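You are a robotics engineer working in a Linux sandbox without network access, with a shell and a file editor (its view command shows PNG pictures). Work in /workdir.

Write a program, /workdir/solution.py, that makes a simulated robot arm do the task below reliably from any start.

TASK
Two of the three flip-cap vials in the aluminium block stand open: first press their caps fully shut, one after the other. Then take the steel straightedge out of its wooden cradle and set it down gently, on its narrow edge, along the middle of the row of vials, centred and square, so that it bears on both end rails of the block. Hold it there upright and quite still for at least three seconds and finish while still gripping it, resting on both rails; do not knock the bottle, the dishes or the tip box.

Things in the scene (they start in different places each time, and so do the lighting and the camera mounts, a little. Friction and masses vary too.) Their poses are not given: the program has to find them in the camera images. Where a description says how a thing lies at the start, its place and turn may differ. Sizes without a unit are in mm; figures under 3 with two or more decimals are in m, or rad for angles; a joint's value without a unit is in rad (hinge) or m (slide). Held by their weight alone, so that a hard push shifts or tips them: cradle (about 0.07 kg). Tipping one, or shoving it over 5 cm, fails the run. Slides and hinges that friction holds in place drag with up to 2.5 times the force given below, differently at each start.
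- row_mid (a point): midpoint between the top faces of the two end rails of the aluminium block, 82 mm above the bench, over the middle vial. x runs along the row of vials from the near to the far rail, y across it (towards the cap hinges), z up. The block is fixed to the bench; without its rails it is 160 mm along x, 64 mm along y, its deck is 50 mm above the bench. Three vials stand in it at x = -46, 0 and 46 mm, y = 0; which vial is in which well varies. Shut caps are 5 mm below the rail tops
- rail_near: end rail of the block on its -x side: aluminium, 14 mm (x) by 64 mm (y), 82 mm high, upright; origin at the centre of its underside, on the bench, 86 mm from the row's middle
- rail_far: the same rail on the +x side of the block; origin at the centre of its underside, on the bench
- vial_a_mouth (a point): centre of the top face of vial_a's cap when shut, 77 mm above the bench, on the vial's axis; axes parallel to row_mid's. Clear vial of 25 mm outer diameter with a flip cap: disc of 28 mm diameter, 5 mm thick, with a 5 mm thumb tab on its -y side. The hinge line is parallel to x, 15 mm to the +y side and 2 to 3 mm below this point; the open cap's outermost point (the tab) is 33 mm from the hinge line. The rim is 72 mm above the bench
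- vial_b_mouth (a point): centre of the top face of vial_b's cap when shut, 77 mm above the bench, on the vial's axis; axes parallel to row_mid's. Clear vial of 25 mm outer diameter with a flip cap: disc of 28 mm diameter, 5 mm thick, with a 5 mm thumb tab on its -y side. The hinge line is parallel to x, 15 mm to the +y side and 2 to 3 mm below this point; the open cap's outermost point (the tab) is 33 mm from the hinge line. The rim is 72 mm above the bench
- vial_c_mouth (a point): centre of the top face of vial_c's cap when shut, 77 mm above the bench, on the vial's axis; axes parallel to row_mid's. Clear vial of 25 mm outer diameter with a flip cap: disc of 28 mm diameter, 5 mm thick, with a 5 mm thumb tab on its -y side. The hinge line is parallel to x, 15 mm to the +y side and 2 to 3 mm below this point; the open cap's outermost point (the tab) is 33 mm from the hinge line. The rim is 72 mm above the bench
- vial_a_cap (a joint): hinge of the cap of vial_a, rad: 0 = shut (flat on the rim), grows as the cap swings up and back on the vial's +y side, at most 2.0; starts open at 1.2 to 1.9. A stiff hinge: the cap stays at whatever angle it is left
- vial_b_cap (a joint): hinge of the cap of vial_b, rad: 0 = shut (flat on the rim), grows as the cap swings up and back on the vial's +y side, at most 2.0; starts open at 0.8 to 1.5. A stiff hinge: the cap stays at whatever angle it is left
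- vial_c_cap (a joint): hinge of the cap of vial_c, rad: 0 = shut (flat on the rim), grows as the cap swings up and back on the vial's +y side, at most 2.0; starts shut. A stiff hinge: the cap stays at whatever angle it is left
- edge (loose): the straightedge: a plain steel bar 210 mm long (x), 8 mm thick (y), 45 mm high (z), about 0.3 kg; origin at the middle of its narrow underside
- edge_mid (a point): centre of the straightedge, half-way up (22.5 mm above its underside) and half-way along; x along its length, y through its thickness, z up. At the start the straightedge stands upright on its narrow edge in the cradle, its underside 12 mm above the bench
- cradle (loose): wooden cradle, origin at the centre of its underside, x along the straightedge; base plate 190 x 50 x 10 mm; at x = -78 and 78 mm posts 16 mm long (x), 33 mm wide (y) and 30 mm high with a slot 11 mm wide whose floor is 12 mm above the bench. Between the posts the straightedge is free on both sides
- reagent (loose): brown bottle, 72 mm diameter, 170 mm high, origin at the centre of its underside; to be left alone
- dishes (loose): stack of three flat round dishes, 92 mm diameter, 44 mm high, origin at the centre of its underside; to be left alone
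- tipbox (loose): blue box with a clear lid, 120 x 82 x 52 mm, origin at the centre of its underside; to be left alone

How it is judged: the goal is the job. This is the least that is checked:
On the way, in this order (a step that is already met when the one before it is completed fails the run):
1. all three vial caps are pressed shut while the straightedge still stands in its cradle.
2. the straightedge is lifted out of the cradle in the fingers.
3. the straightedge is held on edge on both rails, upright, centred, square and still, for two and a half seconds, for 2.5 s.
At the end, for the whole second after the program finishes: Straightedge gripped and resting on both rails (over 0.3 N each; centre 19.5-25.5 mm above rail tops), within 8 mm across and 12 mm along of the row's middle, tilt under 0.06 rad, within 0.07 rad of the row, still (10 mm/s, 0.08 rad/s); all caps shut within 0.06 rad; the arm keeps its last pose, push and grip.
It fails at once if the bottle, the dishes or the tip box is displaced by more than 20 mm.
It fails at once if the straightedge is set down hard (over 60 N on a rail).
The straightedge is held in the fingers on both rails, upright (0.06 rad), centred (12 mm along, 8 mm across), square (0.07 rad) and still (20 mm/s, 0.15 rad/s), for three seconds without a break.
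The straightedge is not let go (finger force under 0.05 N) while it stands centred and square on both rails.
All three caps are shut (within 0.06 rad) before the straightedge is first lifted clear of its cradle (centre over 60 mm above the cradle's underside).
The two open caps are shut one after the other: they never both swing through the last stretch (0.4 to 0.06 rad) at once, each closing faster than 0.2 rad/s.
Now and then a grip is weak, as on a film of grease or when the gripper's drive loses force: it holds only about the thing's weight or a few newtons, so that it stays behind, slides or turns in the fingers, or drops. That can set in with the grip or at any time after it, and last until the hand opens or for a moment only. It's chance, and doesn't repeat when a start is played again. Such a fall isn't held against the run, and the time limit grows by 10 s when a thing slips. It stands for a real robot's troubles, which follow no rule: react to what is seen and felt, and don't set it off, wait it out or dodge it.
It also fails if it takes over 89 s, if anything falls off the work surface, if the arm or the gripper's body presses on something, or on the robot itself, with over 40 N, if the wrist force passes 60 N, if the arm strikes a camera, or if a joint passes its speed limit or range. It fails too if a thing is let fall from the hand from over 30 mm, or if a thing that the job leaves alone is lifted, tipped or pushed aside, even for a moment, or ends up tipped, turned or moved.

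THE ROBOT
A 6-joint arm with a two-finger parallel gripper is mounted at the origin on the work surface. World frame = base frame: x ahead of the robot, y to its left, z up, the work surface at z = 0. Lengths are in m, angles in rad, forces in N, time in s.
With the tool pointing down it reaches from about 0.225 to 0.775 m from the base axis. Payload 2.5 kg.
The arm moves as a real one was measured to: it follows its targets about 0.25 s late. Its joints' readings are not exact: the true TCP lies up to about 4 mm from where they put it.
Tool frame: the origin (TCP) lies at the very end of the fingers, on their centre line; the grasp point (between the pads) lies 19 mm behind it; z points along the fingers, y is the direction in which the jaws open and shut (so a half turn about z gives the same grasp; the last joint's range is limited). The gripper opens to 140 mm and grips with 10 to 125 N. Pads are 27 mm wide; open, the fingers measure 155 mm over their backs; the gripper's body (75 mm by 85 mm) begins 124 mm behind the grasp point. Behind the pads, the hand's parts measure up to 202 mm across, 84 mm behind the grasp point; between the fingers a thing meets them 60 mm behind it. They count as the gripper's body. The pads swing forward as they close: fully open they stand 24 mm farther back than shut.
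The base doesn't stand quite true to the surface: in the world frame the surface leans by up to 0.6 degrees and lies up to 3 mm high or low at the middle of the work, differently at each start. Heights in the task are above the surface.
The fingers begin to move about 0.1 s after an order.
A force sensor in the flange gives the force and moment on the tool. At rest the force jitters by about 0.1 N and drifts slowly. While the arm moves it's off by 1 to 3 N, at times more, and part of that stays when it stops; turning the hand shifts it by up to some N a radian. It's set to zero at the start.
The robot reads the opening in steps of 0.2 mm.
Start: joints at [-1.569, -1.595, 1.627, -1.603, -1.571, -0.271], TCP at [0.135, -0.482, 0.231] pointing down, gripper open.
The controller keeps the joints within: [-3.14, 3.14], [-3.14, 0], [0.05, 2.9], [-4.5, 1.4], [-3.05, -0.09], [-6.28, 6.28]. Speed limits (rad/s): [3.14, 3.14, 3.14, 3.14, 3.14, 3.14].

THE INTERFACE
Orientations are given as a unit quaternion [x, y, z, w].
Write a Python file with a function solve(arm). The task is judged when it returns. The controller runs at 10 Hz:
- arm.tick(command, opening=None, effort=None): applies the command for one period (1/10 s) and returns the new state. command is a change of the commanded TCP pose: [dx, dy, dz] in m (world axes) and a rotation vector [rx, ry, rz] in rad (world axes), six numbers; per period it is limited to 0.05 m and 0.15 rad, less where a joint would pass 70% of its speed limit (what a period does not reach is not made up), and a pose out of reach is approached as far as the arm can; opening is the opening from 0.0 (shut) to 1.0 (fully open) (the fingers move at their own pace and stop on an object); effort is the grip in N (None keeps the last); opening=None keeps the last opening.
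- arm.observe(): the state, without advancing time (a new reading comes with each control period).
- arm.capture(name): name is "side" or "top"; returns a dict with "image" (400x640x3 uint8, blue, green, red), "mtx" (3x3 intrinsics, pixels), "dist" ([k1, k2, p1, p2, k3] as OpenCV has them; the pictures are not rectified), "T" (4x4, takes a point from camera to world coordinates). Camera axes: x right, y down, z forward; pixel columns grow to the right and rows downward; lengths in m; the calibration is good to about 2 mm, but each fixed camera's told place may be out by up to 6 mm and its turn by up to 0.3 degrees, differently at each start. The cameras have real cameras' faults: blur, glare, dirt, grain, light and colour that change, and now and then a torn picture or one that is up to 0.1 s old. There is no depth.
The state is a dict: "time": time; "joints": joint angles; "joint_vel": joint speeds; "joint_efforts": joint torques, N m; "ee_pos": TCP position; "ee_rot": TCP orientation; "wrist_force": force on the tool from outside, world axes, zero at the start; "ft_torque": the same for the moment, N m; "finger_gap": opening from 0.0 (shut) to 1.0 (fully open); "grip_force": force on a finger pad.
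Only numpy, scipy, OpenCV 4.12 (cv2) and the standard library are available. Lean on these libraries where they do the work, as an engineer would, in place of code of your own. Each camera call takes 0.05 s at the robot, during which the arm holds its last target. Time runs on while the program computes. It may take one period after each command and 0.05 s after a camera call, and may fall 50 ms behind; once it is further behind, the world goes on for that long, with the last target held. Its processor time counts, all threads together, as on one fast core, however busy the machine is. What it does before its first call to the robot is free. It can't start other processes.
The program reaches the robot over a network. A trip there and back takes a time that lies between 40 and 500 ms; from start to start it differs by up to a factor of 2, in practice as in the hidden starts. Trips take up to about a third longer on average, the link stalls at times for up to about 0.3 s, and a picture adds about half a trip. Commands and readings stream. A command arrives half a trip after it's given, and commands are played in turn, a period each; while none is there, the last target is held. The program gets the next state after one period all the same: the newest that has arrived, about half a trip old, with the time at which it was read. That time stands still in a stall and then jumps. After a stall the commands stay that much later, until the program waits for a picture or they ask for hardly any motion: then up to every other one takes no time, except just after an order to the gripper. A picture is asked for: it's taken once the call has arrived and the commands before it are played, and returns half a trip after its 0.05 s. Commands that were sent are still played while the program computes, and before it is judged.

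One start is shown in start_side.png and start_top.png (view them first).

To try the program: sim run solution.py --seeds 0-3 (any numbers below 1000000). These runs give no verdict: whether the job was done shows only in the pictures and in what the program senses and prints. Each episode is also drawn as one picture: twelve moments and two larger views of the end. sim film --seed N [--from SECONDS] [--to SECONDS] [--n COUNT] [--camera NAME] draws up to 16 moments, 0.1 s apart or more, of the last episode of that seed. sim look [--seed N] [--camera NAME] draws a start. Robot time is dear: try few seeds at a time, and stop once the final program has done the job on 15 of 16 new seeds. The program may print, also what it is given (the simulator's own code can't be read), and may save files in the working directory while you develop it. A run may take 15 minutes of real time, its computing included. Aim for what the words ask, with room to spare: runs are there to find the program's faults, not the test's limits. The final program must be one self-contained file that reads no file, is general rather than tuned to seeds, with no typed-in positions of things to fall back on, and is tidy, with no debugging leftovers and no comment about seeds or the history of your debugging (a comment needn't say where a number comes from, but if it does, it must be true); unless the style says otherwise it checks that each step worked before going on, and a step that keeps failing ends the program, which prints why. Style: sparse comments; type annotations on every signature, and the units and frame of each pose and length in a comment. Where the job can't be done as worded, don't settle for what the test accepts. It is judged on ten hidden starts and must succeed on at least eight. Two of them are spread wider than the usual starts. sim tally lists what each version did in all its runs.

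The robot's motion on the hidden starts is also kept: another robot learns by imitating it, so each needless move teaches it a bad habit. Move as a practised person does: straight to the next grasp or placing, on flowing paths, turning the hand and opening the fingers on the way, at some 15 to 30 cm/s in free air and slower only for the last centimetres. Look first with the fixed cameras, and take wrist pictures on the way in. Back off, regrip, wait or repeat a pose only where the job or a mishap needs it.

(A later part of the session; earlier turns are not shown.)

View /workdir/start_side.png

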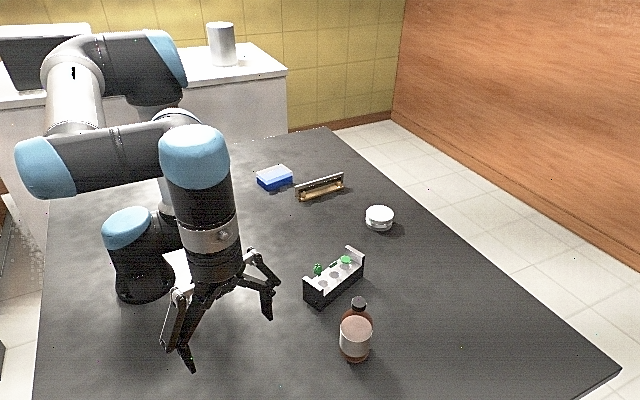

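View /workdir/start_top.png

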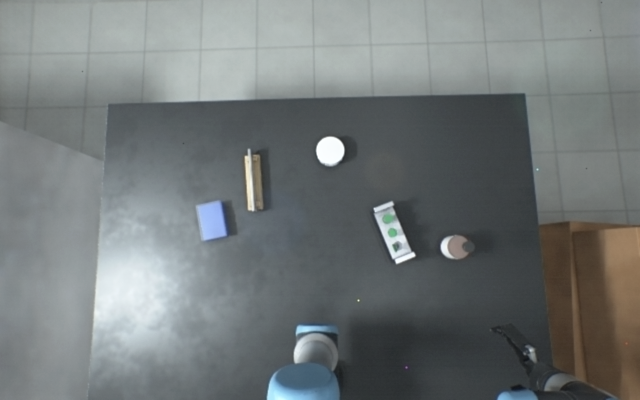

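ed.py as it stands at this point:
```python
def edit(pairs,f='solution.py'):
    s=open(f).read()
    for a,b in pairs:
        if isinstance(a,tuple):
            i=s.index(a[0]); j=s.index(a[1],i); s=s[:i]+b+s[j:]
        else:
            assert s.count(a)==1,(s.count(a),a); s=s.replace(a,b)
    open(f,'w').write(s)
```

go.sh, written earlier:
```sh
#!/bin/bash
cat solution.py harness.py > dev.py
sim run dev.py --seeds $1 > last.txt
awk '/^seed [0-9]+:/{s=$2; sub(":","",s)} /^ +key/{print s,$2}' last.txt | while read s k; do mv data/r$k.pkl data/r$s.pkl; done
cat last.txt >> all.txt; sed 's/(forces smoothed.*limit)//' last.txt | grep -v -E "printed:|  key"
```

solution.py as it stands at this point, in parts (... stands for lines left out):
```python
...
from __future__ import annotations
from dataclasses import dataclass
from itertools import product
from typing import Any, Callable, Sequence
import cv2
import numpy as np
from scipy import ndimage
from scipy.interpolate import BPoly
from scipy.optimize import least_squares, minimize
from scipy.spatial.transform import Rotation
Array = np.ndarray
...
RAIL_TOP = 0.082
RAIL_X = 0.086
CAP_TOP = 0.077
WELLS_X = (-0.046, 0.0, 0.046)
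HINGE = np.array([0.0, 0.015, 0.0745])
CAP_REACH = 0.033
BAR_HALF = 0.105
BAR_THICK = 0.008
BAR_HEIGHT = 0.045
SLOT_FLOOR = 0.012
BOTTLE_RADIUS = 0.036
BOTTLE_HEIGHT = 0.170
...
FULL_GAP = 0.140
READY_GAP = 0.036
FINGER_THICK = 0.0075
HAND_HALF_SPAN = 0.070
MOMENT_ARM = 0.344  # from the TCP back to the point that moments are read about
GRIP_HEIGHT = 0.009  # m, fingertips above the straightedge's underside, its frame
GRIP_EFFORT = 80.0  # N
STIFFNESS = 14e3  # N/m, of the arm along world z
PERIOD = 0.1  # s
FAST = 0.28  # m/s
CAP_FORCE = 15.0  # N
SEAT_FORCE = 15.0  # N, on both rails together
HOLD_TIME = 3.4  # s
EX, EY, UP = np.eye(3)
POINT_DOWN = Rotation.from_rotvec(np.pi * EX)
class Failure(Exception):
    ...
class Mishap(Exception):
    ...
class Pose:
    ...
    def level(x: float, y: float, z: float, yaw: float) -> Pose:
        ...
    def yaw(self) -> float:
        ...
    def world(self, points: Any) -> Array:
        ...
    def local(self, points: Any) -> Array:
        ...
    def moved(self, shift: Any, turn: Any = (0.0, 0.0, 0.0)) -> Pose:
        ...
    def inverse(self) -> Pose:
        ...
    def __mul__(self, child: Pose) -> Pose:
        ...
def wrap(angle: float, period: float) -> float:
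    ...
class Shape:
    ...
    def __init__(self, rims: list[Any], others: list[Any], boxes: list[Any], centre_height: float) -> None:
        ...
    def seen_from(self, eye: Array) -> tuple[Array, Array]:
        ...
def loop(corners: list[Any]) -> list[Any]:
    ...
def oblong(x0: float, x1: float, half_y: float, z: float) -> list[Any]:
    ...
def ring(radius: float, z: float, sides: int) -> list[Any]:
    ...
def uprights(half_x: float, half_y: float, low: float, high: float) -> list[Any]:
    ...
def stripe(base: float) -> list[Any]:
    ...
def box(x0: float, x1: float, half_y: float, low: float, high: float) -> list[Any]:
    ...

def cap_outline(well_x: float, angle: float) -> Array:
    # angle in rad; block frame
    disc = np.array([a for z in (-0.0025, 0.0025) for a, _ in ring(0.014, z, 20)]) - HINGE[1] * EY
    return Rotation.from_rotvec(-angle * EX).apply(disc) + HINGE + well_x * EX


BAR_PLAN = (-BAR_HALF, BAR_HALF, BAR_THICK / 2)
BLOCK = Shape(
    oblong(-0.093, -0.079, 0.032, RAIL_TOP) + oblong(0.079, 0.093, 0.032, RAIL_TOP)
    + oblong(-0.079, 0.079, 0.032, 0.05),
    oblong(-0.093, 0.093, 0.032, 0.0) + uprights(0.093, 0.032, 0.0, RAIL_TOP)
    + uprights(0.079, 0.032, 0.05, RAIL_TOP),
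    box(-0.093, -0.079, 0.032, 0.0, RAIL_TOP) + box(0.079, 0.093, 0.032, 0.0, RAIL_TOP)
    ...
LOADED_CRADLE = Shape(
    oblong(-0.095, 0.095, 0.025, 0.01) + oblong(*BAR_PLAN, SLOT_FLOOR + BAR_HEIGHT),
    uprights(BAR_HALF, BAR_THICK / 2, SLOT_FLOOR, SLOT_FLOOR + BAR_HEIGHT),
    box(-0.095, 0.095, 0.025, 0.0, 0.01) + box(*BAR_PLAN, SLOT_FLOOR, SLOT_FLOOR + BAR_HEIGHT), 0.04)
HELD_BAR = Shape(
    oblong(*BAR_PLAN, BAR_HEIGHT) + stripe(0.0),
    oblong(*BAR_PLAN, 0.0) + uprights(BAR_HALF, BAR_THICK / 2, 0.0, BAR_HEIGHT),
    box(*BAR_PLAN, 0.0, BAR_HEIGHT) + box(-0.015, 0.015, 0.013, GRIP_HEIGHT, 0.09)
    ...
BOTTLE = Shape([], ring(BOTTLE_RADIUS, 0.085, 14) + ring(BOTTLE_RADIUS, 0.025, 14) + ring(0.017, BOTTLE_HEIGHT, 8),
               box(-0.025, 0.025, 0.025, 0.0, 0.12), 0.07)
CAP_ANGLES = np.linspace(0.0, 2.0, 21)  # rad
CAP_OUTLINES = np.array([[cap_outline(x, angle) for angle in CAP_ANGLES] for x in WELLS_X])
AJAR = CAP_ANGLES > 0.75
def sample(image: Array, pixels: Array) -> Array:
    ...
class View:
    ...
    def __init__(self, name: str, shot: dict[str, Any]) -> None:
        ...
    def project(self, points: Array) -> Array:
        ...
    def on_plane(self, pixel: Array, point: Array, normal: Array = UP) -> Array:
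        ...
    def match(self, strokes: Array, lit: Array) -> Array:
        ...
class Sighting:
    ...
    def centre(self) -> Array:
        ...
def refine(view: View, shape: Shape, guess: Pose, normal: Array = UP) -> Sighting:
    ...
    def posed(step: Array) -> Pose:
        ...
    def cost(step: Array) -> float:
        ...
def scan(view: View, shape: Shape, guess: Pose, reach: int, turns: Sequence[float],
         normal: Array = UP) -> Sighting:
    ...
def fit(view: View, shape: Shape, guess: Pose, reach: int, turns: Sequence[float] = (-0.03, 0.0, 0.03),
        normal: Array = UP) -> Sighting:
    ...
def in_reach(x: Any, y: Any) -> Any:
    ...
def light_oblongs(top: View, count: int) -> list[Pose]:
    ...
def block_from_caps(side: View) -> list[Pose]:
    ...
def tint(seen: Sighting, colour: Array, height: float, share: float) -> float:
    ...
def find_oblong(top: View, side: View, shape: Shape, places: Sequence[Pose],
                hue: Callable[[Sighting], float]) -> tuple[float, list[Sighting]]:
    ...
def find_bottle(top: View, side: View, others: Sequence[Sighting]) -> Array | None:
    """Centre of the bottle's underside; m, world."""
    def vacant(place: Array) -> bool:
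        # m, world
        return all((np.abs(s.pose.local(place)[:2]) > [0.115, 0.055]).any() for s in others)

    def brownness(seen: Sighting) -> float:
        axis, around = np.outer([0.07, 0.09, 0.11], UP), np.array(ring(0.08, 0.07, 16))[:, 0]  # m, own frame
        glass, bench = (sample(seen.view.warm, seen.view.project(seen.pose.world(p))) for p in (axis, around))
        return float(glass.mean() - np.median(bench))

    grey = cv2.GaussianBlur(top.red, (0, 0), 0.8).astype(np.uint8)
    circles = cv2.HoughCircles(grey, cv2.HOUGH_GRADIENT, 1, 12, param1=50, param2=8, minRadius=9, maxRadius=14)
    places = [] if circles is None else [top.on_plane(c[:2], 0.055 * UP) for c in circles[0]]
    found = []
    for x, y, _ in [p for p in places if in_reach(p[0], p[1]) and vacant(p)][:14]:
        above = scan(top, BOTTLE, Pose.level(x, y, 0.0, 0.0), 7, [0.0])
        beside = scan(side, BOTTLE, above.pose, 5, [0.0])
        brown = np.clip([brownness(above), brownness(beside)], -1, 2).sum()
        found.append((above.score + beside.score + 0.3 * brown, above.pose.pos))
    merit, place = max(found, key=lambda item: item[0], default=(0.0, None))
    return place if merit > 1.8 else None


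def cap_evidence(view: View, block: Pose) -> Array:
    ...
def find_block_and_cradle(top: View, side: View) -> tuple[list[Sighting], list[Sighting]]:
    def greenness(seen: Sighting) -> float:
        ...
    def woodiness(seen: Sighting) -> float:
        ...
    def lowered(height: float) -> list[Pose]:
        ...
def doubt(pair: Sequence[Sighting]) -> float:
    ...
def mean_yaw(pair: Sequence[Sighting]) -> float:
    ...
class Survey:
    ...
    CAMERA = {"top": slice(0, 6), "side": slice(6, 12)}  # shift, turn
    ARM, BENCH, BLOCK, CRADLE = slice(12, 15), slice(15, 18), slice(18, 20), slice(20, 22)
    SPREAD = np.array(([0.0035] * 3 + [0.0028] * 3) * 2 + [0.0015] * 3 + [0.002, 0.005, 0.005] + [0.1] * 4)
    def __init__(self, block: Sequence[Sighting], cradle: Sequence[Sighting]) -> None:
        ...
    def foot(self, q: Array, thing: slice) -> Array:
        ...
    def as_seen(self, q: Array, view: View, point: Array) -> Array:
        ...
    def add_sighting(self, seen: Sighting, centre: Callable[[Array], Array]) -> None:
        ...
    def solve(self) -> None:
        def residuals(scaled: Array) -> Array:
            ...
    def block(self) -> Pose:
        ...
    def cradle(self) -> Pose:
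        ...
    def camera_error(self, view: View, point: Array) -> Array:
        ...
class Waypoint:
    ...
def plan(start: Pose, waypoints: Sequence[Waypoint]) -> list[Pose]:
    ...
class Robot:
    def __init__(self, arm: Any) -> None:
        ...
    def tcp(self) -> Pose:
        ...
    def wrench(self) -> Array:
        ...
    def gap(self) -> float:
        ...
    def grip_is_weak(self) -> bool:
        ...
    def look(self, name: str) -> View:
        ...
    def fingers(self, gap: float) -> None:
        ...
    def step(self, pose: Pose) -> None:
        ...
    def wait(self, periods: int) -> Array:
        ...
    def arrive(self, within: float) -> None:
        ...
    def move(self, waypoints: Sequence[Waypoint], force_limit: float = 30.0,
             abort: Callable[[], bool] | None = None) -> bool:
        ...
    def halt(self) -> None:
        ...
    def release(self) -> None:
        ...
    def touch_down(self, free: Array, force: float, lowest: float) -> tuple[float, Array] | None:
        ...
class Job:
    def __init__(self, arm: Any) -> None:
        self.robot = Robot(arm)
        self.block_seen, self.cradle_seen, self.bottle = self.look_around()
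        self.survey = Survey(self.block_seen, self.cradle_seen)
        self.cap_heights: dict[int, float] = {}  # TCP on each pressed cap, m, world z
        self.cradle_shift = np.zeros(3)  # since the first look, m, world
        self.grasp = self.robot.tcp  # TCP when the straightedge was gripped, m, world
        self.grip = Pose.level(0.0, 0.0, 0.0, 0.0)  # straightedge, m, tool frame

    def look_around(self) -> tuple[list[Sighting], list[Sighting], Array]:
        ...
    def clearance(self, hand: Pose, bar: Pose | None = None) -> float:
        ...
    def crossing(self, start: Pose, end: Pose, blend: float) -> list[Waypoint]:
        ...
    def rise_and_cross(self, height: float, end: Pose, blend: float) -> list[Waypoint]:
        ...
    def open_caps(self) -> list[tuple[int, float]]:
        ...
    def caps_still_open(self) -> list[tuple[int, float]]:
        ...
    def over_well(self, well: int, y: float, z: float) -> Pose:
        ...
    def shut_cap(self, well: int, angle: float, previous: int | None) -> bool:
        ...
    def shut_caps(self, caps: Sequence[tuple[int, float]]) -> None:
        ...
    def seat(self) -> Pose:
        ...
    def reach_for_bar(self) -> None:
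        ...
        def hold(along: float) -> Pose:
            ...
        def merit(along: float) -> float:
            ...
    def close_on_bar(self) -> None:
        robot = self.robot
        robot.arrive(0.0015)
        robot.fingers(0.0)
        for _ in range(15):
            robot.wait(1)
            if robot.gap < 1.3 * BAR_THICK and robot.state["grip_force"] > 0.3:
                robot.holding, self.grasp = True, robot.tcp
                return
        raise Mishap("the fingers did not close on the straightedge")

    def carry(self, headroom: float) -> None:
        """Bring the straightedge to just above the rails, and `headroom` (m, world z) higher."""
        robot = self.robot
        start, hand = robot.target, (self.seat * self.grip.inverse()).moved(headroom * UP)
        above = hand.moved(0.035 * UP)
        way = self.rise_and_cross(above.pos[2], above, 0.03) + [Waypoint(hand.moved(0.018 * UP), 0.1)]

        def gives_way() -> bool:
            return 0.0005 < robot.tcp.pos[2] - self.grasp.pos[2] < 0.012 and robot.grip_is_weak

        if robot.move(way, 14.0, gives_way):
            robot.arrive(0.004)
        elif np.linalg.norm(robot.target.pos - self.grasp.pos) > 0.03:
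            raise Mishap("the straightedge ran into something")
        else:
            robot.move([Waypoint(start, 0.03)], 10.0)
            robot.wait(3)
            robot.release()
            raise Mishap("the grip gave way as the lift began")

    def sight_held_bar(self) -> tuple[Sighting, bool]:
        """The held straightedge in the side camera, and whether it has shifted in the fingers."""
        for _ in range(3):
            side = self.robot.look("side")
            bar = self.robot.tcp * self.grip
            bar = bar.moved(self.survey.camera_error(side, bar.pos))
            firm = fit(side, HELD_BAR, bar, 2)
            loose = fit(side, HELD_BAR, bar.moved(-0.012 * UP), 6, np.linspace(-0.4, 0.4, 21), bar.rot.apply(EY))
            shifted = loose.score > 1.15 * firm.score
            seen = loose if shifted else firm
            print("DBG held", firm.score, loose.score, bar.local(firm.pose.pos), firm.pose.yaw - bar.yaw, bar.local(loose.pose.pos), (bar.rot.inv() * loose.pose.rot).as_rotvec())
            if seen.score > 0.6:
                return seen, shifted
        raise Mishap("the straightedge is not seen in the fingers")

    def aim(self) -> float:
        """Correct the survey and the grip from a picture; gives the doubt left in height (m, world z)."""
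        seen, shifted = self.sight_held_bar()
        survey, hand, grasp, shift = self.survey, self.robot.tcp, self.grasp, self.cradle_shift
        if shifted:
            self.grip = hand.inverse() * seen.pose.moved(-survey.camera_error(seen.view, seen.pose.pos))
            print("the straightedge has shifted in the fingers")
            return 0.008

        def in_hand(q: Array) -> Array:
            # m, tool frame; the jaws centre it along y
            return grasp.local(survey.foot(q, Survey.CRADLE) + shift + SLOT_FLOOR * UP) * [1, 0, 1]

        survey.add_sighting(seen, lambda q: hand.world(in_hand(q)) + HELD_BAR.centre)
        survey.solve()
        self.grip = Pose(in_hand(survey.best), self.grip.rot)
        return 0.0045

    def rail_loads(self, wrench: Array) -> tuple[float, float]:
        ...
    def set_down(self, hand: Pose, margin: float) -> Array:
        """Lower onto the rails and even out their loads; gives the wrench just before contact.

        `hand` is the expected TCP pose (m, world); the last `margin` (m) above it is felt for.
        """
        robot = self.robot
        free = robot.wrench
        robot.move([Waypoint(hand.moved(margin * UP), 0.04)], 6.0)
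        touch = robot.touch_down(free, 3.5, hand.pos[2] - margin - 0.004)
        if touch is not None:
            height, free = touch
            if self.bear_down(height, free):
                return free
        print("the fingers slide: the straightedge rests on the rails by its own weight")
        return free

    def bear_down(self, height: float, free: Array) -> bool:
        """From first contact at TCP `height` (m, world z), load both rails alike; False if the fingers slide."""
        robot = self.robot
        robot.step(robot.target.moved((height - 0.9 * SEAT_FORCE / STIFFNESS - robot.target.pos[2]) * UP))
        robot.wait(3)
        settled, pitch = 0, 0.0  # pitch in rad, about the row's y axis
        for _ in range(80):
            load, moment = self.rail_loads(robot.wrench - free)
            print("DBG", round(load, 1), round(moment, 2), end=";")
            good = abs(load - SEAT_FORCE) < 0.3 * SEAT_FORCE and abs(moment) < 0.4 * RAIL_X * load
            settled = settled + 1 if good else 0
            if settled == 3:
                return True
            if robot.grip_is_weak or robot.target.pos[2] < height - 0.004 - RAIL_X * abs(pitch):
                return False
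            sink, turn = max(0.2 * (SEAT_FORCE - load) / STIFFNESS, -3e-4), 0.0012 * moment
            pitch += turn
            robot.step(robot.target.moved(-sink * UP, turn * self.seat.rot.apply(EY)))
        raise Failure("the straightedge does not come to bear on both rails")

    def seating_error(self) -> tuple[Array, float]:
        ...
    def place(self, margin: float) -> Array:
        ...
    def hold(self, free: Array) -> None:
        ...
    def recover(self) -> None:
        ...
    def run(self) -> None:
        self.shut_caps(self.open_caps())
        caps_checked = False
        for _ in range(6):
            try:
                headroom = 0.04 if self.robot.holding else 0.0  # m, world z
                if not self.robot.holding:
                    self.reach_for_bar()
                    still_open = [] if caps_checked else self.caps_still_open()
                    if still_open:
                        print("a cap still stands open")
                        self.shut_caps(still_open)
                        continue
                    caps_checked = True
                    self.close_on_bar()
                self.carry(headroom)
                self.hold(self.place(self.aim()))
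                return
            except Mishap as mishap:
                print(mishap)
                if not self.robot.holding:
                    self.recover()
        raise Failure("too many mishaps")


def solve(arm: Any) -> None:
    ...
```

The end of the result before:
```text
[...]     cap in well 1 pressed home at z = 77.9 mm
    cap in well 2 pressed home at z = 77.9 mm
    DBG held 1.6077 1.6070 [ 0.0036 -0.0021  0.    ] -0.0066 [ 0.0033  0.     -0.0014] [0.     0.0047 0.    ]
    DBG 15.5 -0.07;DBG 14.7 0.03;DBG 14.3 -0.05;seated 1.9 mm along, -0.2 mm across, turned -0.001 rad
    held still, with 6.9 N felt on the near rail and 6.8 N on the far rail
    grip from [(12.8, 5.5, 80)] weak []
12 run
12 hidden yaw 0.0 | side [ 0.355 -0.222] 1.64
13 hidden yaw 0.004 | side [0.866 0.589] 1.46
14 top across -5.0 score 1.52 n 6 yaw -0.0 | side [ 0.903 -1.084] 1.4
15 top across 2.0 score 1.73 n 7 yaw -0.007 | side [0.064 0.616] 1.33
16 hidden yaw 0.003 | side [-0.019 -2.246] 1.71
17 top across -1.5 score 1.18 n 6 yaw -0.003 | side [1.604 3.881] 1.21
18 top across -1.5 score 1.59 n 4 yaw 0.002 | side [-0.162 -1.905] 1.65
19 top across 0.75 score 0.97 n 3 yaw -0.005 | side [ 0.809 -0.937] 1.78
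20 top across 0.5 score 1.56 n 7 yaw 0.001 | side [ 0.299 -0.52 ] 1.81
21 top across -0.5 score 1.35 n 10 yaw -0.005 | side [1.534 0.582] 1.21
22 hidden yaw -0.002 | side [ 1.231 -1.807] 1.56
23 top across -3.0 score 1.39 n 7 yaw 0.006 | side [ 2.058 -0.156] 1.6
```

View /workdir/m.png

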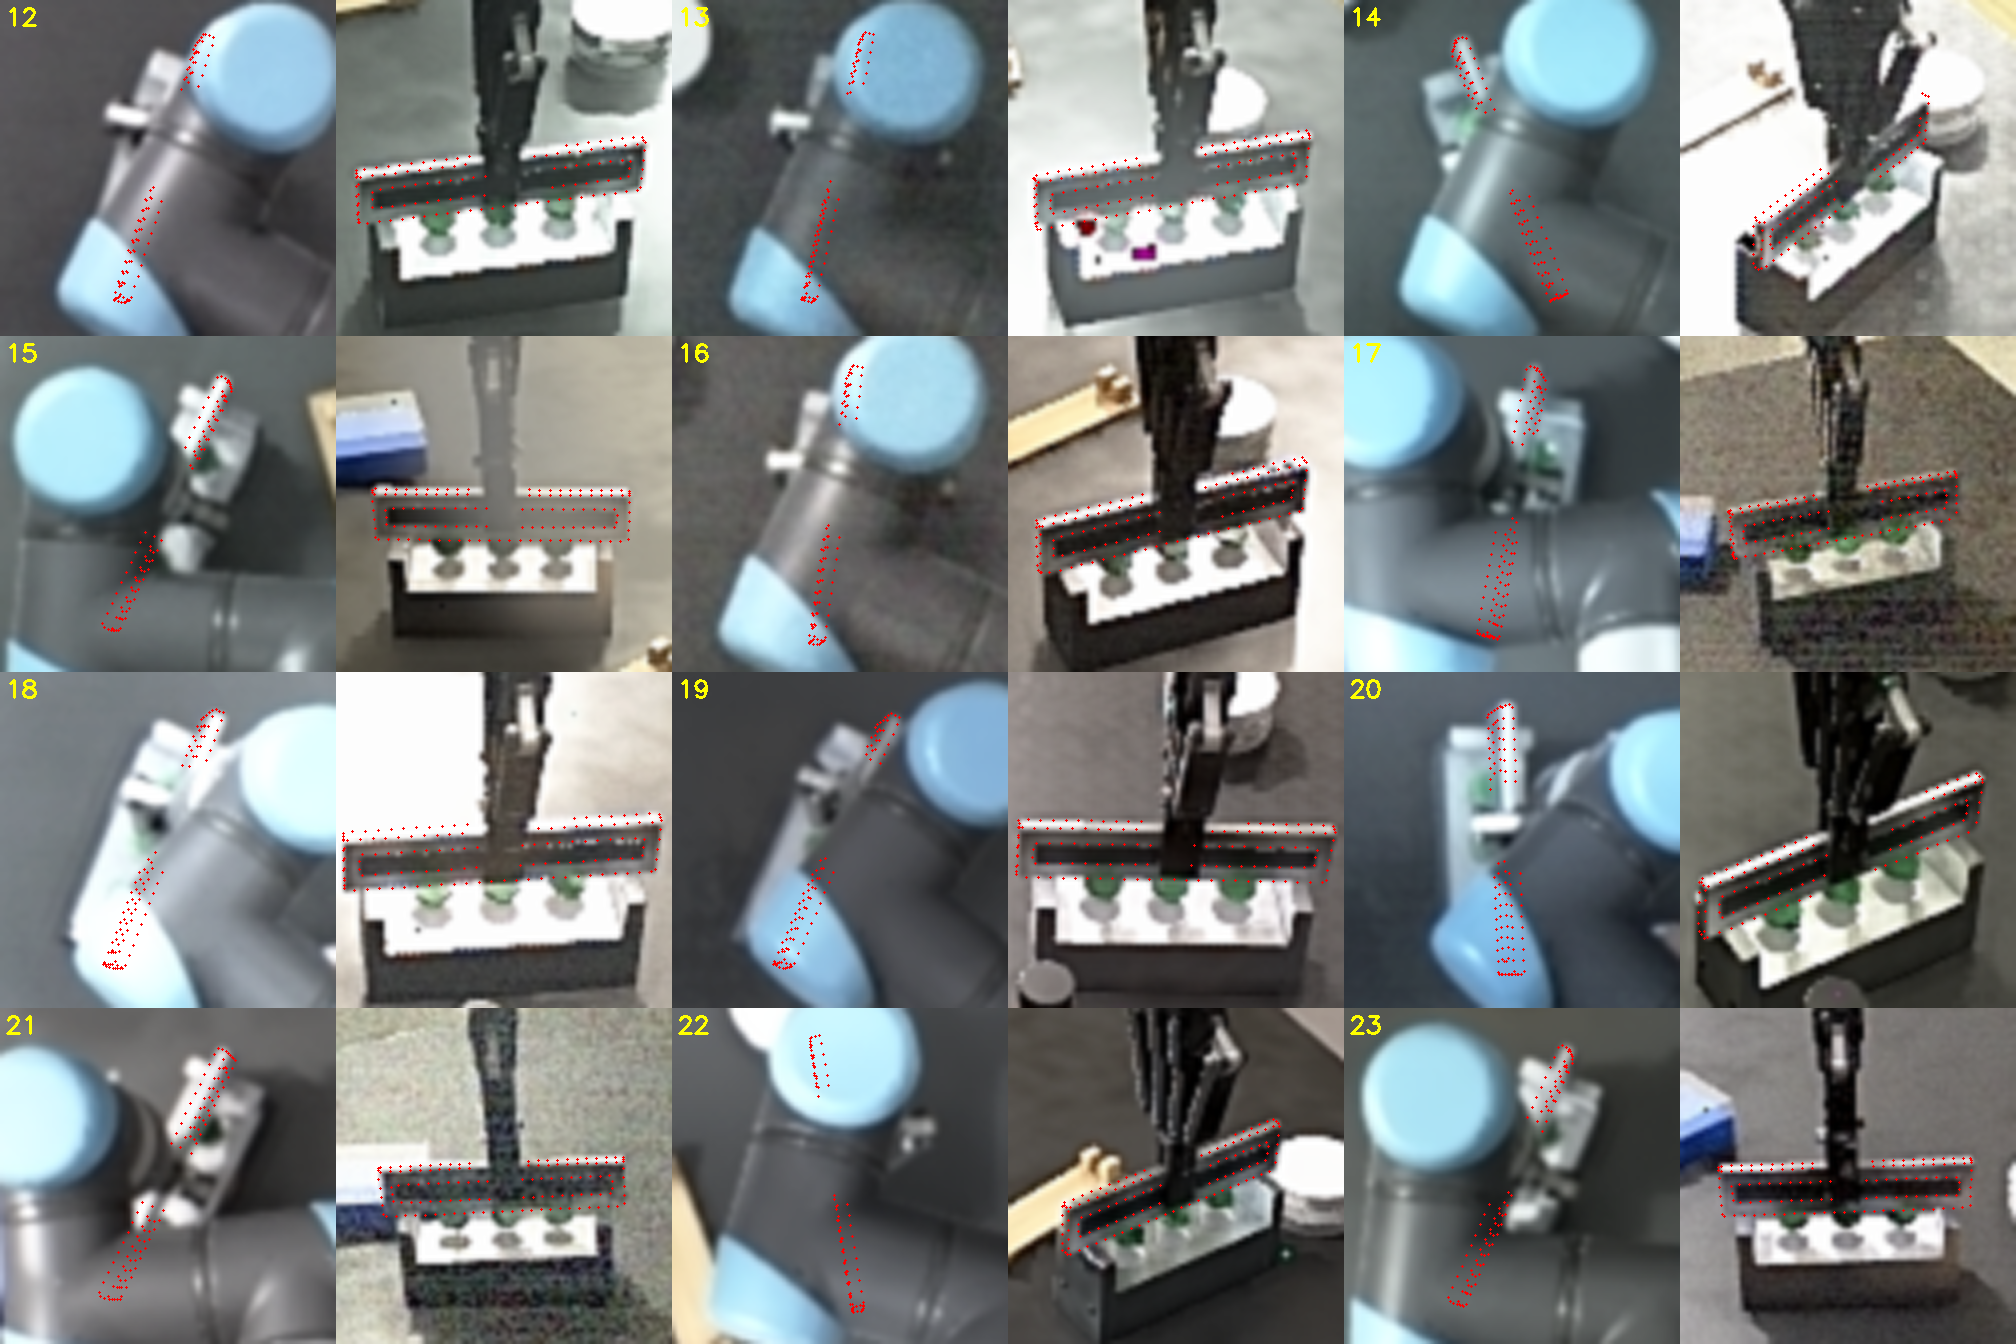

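```bash
cd /workdir; python3 - <<'E'
from ed import edit
edit([
('''        above = hand.moved(0.035 * UP)
        way = self.rise_and_cross(above.pos[2], above, 0.03) + [Waypoint(hand.moved(0.018 * UP), 0.1)]
''','''        way = self.rise_and_cross(above.pos[2], above, 0.0)
'''),
("start, hand = robot.target, (self.seat","start, above = robot.target, (self.seat"),
("to just above the rails, and `headroom` (m, world z) higher.","to `headroom` (m, world z) above the rails."),
("headroom = 0.04 if self.robot.holding else 0.0 ","headroom = 0.07 if self.robot.holding else 0.035 "),
(("    def sight_held_bar","        def in_hand("),'''    def sight_held_bar(self) -> tuple[Pose, Sighting, Sighting]:
        """The held straightedge in the side camera (m, that camera's world): where it is expected,
        its fit if held as gripped, and its fit if it slid or turned between the pads."""
        for _ in range(3):
            side = self.robot.look("side")
            bar = self.robot.tcp * self.grip
            bar = bar.moved(self.survey.camera_error(side, bar.pos))
            firm = fit(side, HELD_BAR, bar, 3)
            loose = fit(side, HELD_BAR, bar.moved(-0.012 * UP), 7, np.linspace(-0.4, 0.4, 21), bar.rot.apply(EY))
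            print("DBG held", firm.score, loose.score, bar.local(firm.pose.pos), firm.pose.yaw - bar.yaw, bar.local(loose.pose.pos), (bar.rot.inv() * loose.pose.rot).as_rotvec())
            if max(firm.score, loose.score) > 0.6:
                return bar, firm, loose
        raise Mishap("the straightedge is not seen in the fingers")

    def aim(self) -> float:
        """Correct the survey and the grip from a picture; gives the doubt left in height (m, world z)."""
        expected, firm, loose = self.sight_held_bar()
        survey, hand, grasp, shift = self.survey, self.robot.tcp, self.grasp, self.cradle_shift
        sag = (expected.world(BAR_ENDS) - loose.pose.world(BAR_ENDS))[:, 2].max()  # m, world z
        self.shifted |= loose.score > (0.97 if sag > 0.009 else 1.15) * firm.score
        if self.shifted:
            print("the straightedge has shifted in the fingers")
            self.grip = hand.inverse() * loose.pose.moved(-survey.camera_error(loose.view, loose.pose.pos))
            return 0.008

'''),
("survey.add_sighting(seen, lambda q: hand","survey.add_sighting(firm, lambda q: hand"),
("        return 0.0045\n","        return float(np.clip(sag, 0.0045, 0.009))\n"),
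("BAR_PLAN = ","BAR_ENDS = np.outer([-RAIL_X, RAIL_X], EX)  # where it meets the rails\nBAR_PLAN = "),
("robot.holding, self.grasp = True, robot.tcp","robot.holding, self.grasp, self.shifted = True, robot.tcp, False"),
("# straightedge, m, tool frame\n","# straightedge, m, tool frame\n        self.shifted = False\n"),
("[Waypoint(hand.moved(margin * UP), 0.04)], 6.0)","[Waypoint(hand.moved(margin * UP), 0.07)], 6.0)"),
("hand.pos[2] - margin - 0.004)","hand.pos[2] - min(margin + 0.004, 0.009))"),
("good = abs(load - SEAT_FORCE) < 0.3 * SEAT_FORCE","good = abs(load - SEAT_FORCE) < 0.45 * SEAT_FORCE"),
("height - 0.004 - RAIL_X","height - 0.003 - RAIL_X"),
("merit > 1.8 else None","merit > 2.2 else None"),
])
E
cat > inject.py <<'E'

def _regrip(dz, pitch):
    o=Job.close_on_bar
    def f(self):
        r=self.robot; g=r.target
        r.move([Waypoint(g.moved(dz*UP, pitch*g.rot.apply(EY)))]); o(self)
        self.grasp=g; r.wait(2); r.move([Waypoint(r.target.moved(.07*UP))]); r.move([Waypoint(g.moved(.1*UP))])
    Job.close_on_bar=f
if MODE=='slid': _regrip(.02,.15)
if MODE=='small': _regrip(.005,.025)
if MODE=='behind':
    _c=Job.carry; _n=[0]; _oc=Job.open_caps
    Job.open_caps=lambda s:_oc(s)[:1]
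    def c(self,h):
        _n[0]+=1
        if _n[0]==1:
            r=self.robot; r.fingers(.012); r.wait(3); r.move([Waypoint(r.target.moved(.045*UP))]); r.wait(2); r.fingers(0.)
        _c(self,h)
    Job.carry=c
if MODE=='hover':
    _s=Job.set_down; _n=[0]
    def s(self,hand,m):
        _n[0]+=1
        if _n[0]==1:
            r=self.robot; r.move([Waypoint(hand.moved(.02*UP))]); r.fingers(.0079); r.wait(3)
        return _s(self,hand,m)
    Job.set_down=s
E
i=24; for m in slid small behind hover; do echo "== $m"; (cat solution.py; echo "MODE='$m'"; cat inject.py) > inj.py; sed 's/cat solution.py/cat inj.py/' go.sh > go2.sh; bash go2.sh $i; i=$((i+1)); done;  python3 tc.py 24 25 26 27
```

View /workdir/m.png

```text
== slid
seed 24: ran (27.38 s, 0.39 s of it while the program computed)
  peaks : {'wrist_N': 29.44, 'joint_speed': 0.21}
    cap in well 0 pressed home at z = 73.5 mm
    cap in well 2 pressed home at z = 74.2 mm
    DBG held 1.0148 1.5355 [-0.0021 -0.0116  0.    ] -0.0533 [-0.0056 -0.     -0.0182] [ 0.      0.1465 -0.    ]
    the straightedge has shifted in the fingers
    DBG 15.1 -0.22;DBG 15.1 -0.22;DBG 10.4 -0.15;seated 1.6 mm along, -1.3 mm across, turned 0.001 rad
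    held still, with 4.2 N felt on the near rail and 5.6 N on the far rail
    grip from [(14.2, 4.3, 76)] weak []
1 run
== small
seed 25: ran (32.32 s, 0.53 s of it while the program computed)
  peaks : {'wrist_N': 33.7, 'joint_speed': 0.23}
    cap in well 0 pressed home at z = 76.3 mm
    cap in well 1 pressed home at z = 75.9 mm
    DBG held 1.4488 1.4836 [ 0.0013 -0.008   0.    ] -0.0459 [ 0.0024  0.     -0.0057] [ 0.      0.0343 -0.    ]
    DBG 6.8 -0.34;DBG 6.0 -0.4;DBG 5.9 -0.4;DBG 5.9 -0.26;DBG 6.2 -0.43;DBG 6.5 -0.48;DBG 6.9 -0.43;DBG 7.4 -0.63;DBG 7.6 -0.62;DBG 7.7 -0.58;DBG 7.9 -0.61;DBG 8.1 -0.65;DBG 8.3 -0.68;DBG 8.4 -0.64;DBG 8.5 -0.68;DBG 8.4 -0.62;DBG 8.7 -0.74;DBG 9.1 -0.65;DBG 10.5 -0.75;DBG 11.8 -0.63;DBG 12.8 -0.57;DBG 13.6 -0.56;DBG 14.2 -0.65;DBG 14.7 -0.46;DBG 15.0 -0.45;DBG 15.5 -0.42;seated 1.4 mm along, 4.2 mm across, turned -0.011 rad
    DBG 11.7 -0.26;DBG 10.7 -0.36;DBG 9.9 -0.36;DBG 9.4 -0.29;DBG 10.0 -0.18;DBG 10.7 -0.36;seated -0.6 mm along, 0.4 mm across, turned -0.011 rad
    held still, with 5.0 N felt on the near rail and 9.0 N on the far rail
    grip from [(14.9, 5.2, 80)] weak []
1 run
== behind
seed 26: ran (30.37 s, 0.64 s of it while the program computed)
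  peaks : {'wrist_N': 29.94, 'joint_speed': 0.26}
    cap in well 1 pressed home at z = 72.7 mm
    the straightedge left the fingers
    DBG recover 1.8094 1.8893 [-0.      0.0002  0.    ]
    DBG held 1.3393 1.3344 [0.0026 0.0006 0.    ] 0.0139 [ 0.0027 -0.      0.0003] [-0.     -0.0071  0.    ]
    DBG 0.2 -0.06;DBG -0.1 -0.02;DBG 0.3 -0.08;DBG 0.3 -0.03;DBG 0.1 0.0;DBG 0.5 -0.03;DBG 0.5 0.12;DBG 0.1 0.1;DBG 0.1 0.0;DBG 0.5 0.08;DBG -0.2 0.18;the fingers slide: the straightedge rests on the rails by its own weight
    seated 10.2 mm along, 16.0 mm across, turned 0.008 rad
    DBG 2.5 0.17;DBG 2.4 0.05;DBG 1.8 0.02;DBG 2.6 0.03;DBG 2.8 0.22;DBG 3.0 0.09;DBG 2.5 0.16;DBG 2.2 0.1;DBG 2.5 0.07;DBG 2.7 0.17;DBG 2.6 0.28;DBG 3.0 0.17;DBG 3.3 0.29;DBG 3.2 0.32;the fingers slide: the straightedge rests on the rails by its own weight
    seated -2.3 mm along, -1.8 mm across, turned -0.019 rad
    held still, with 2.3 N felt on the near rail and 0.9 N on the far rail
    grip from [(11.9, 5.5, 79)] weak []
1 run
== hover
seed 27: ran (31.02 s, 0.57 s of it while the program computed)
  peaks : {'wrist_N': 25.62, 'joint_speed': 0.17}
    cap in well 1 pressed home at z = 75.9 mm
    cap in well 2 pressed home at z = 76.2 mm
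    DBG held 1.6103 1.6061 [-0.0006 -0.0009 -0.    ] -0.0048 [-0.0004 -0.     -0.0008] [-0.      0.0032 -0.    ]
    DBG 7.3 0.04;the fingers slide: the straightedge rests on the rails by its own weight
    seated -1.4 mm along, -5.0 mm across, turned -0.003 rad
    DBG 6.9 0.11;the fingers slide: the straightedge rests on the rails by its own weight
    seated -1.4 mm along, -0.6 mm across, turned -0.008 rad
    held still, with 2.2 N felt on the near rail and 2.2 N on the far rail
    grip from [(14.0, 5.7, 80)] weak [(18.4, 8.0, 4), (18.5, 8.0, 3), (18.6, 8.0, 3), (18.7, 8.0, 3), (18.8, 8.0, 3), (18.9, 8.0, 3), (19.0, 8.0, 3), (19.1, 8.0, 3), (19.2, 8.0, 3), (19.3, 8.0, 3), (19.4, 8.0, 3), (19.5, 8.0, 3)]
1 run
24 top across -6.0 score 1.55 n 10 yaw 0.002 | side [ 1.566 -1.376] 1.74
25 top across 0.0 score 1.87 n 2 yaw -0.007 | side [-0.546  0.477] 1.33
26 top across -4.75 score 1.18 n 6 yaw -0.001 | side [-2.503 -2.135] 1.47
27 top across -5.25 score 1.43 n 6 yaw -0.001 | side [-1.613 -0.682] 1.54
```

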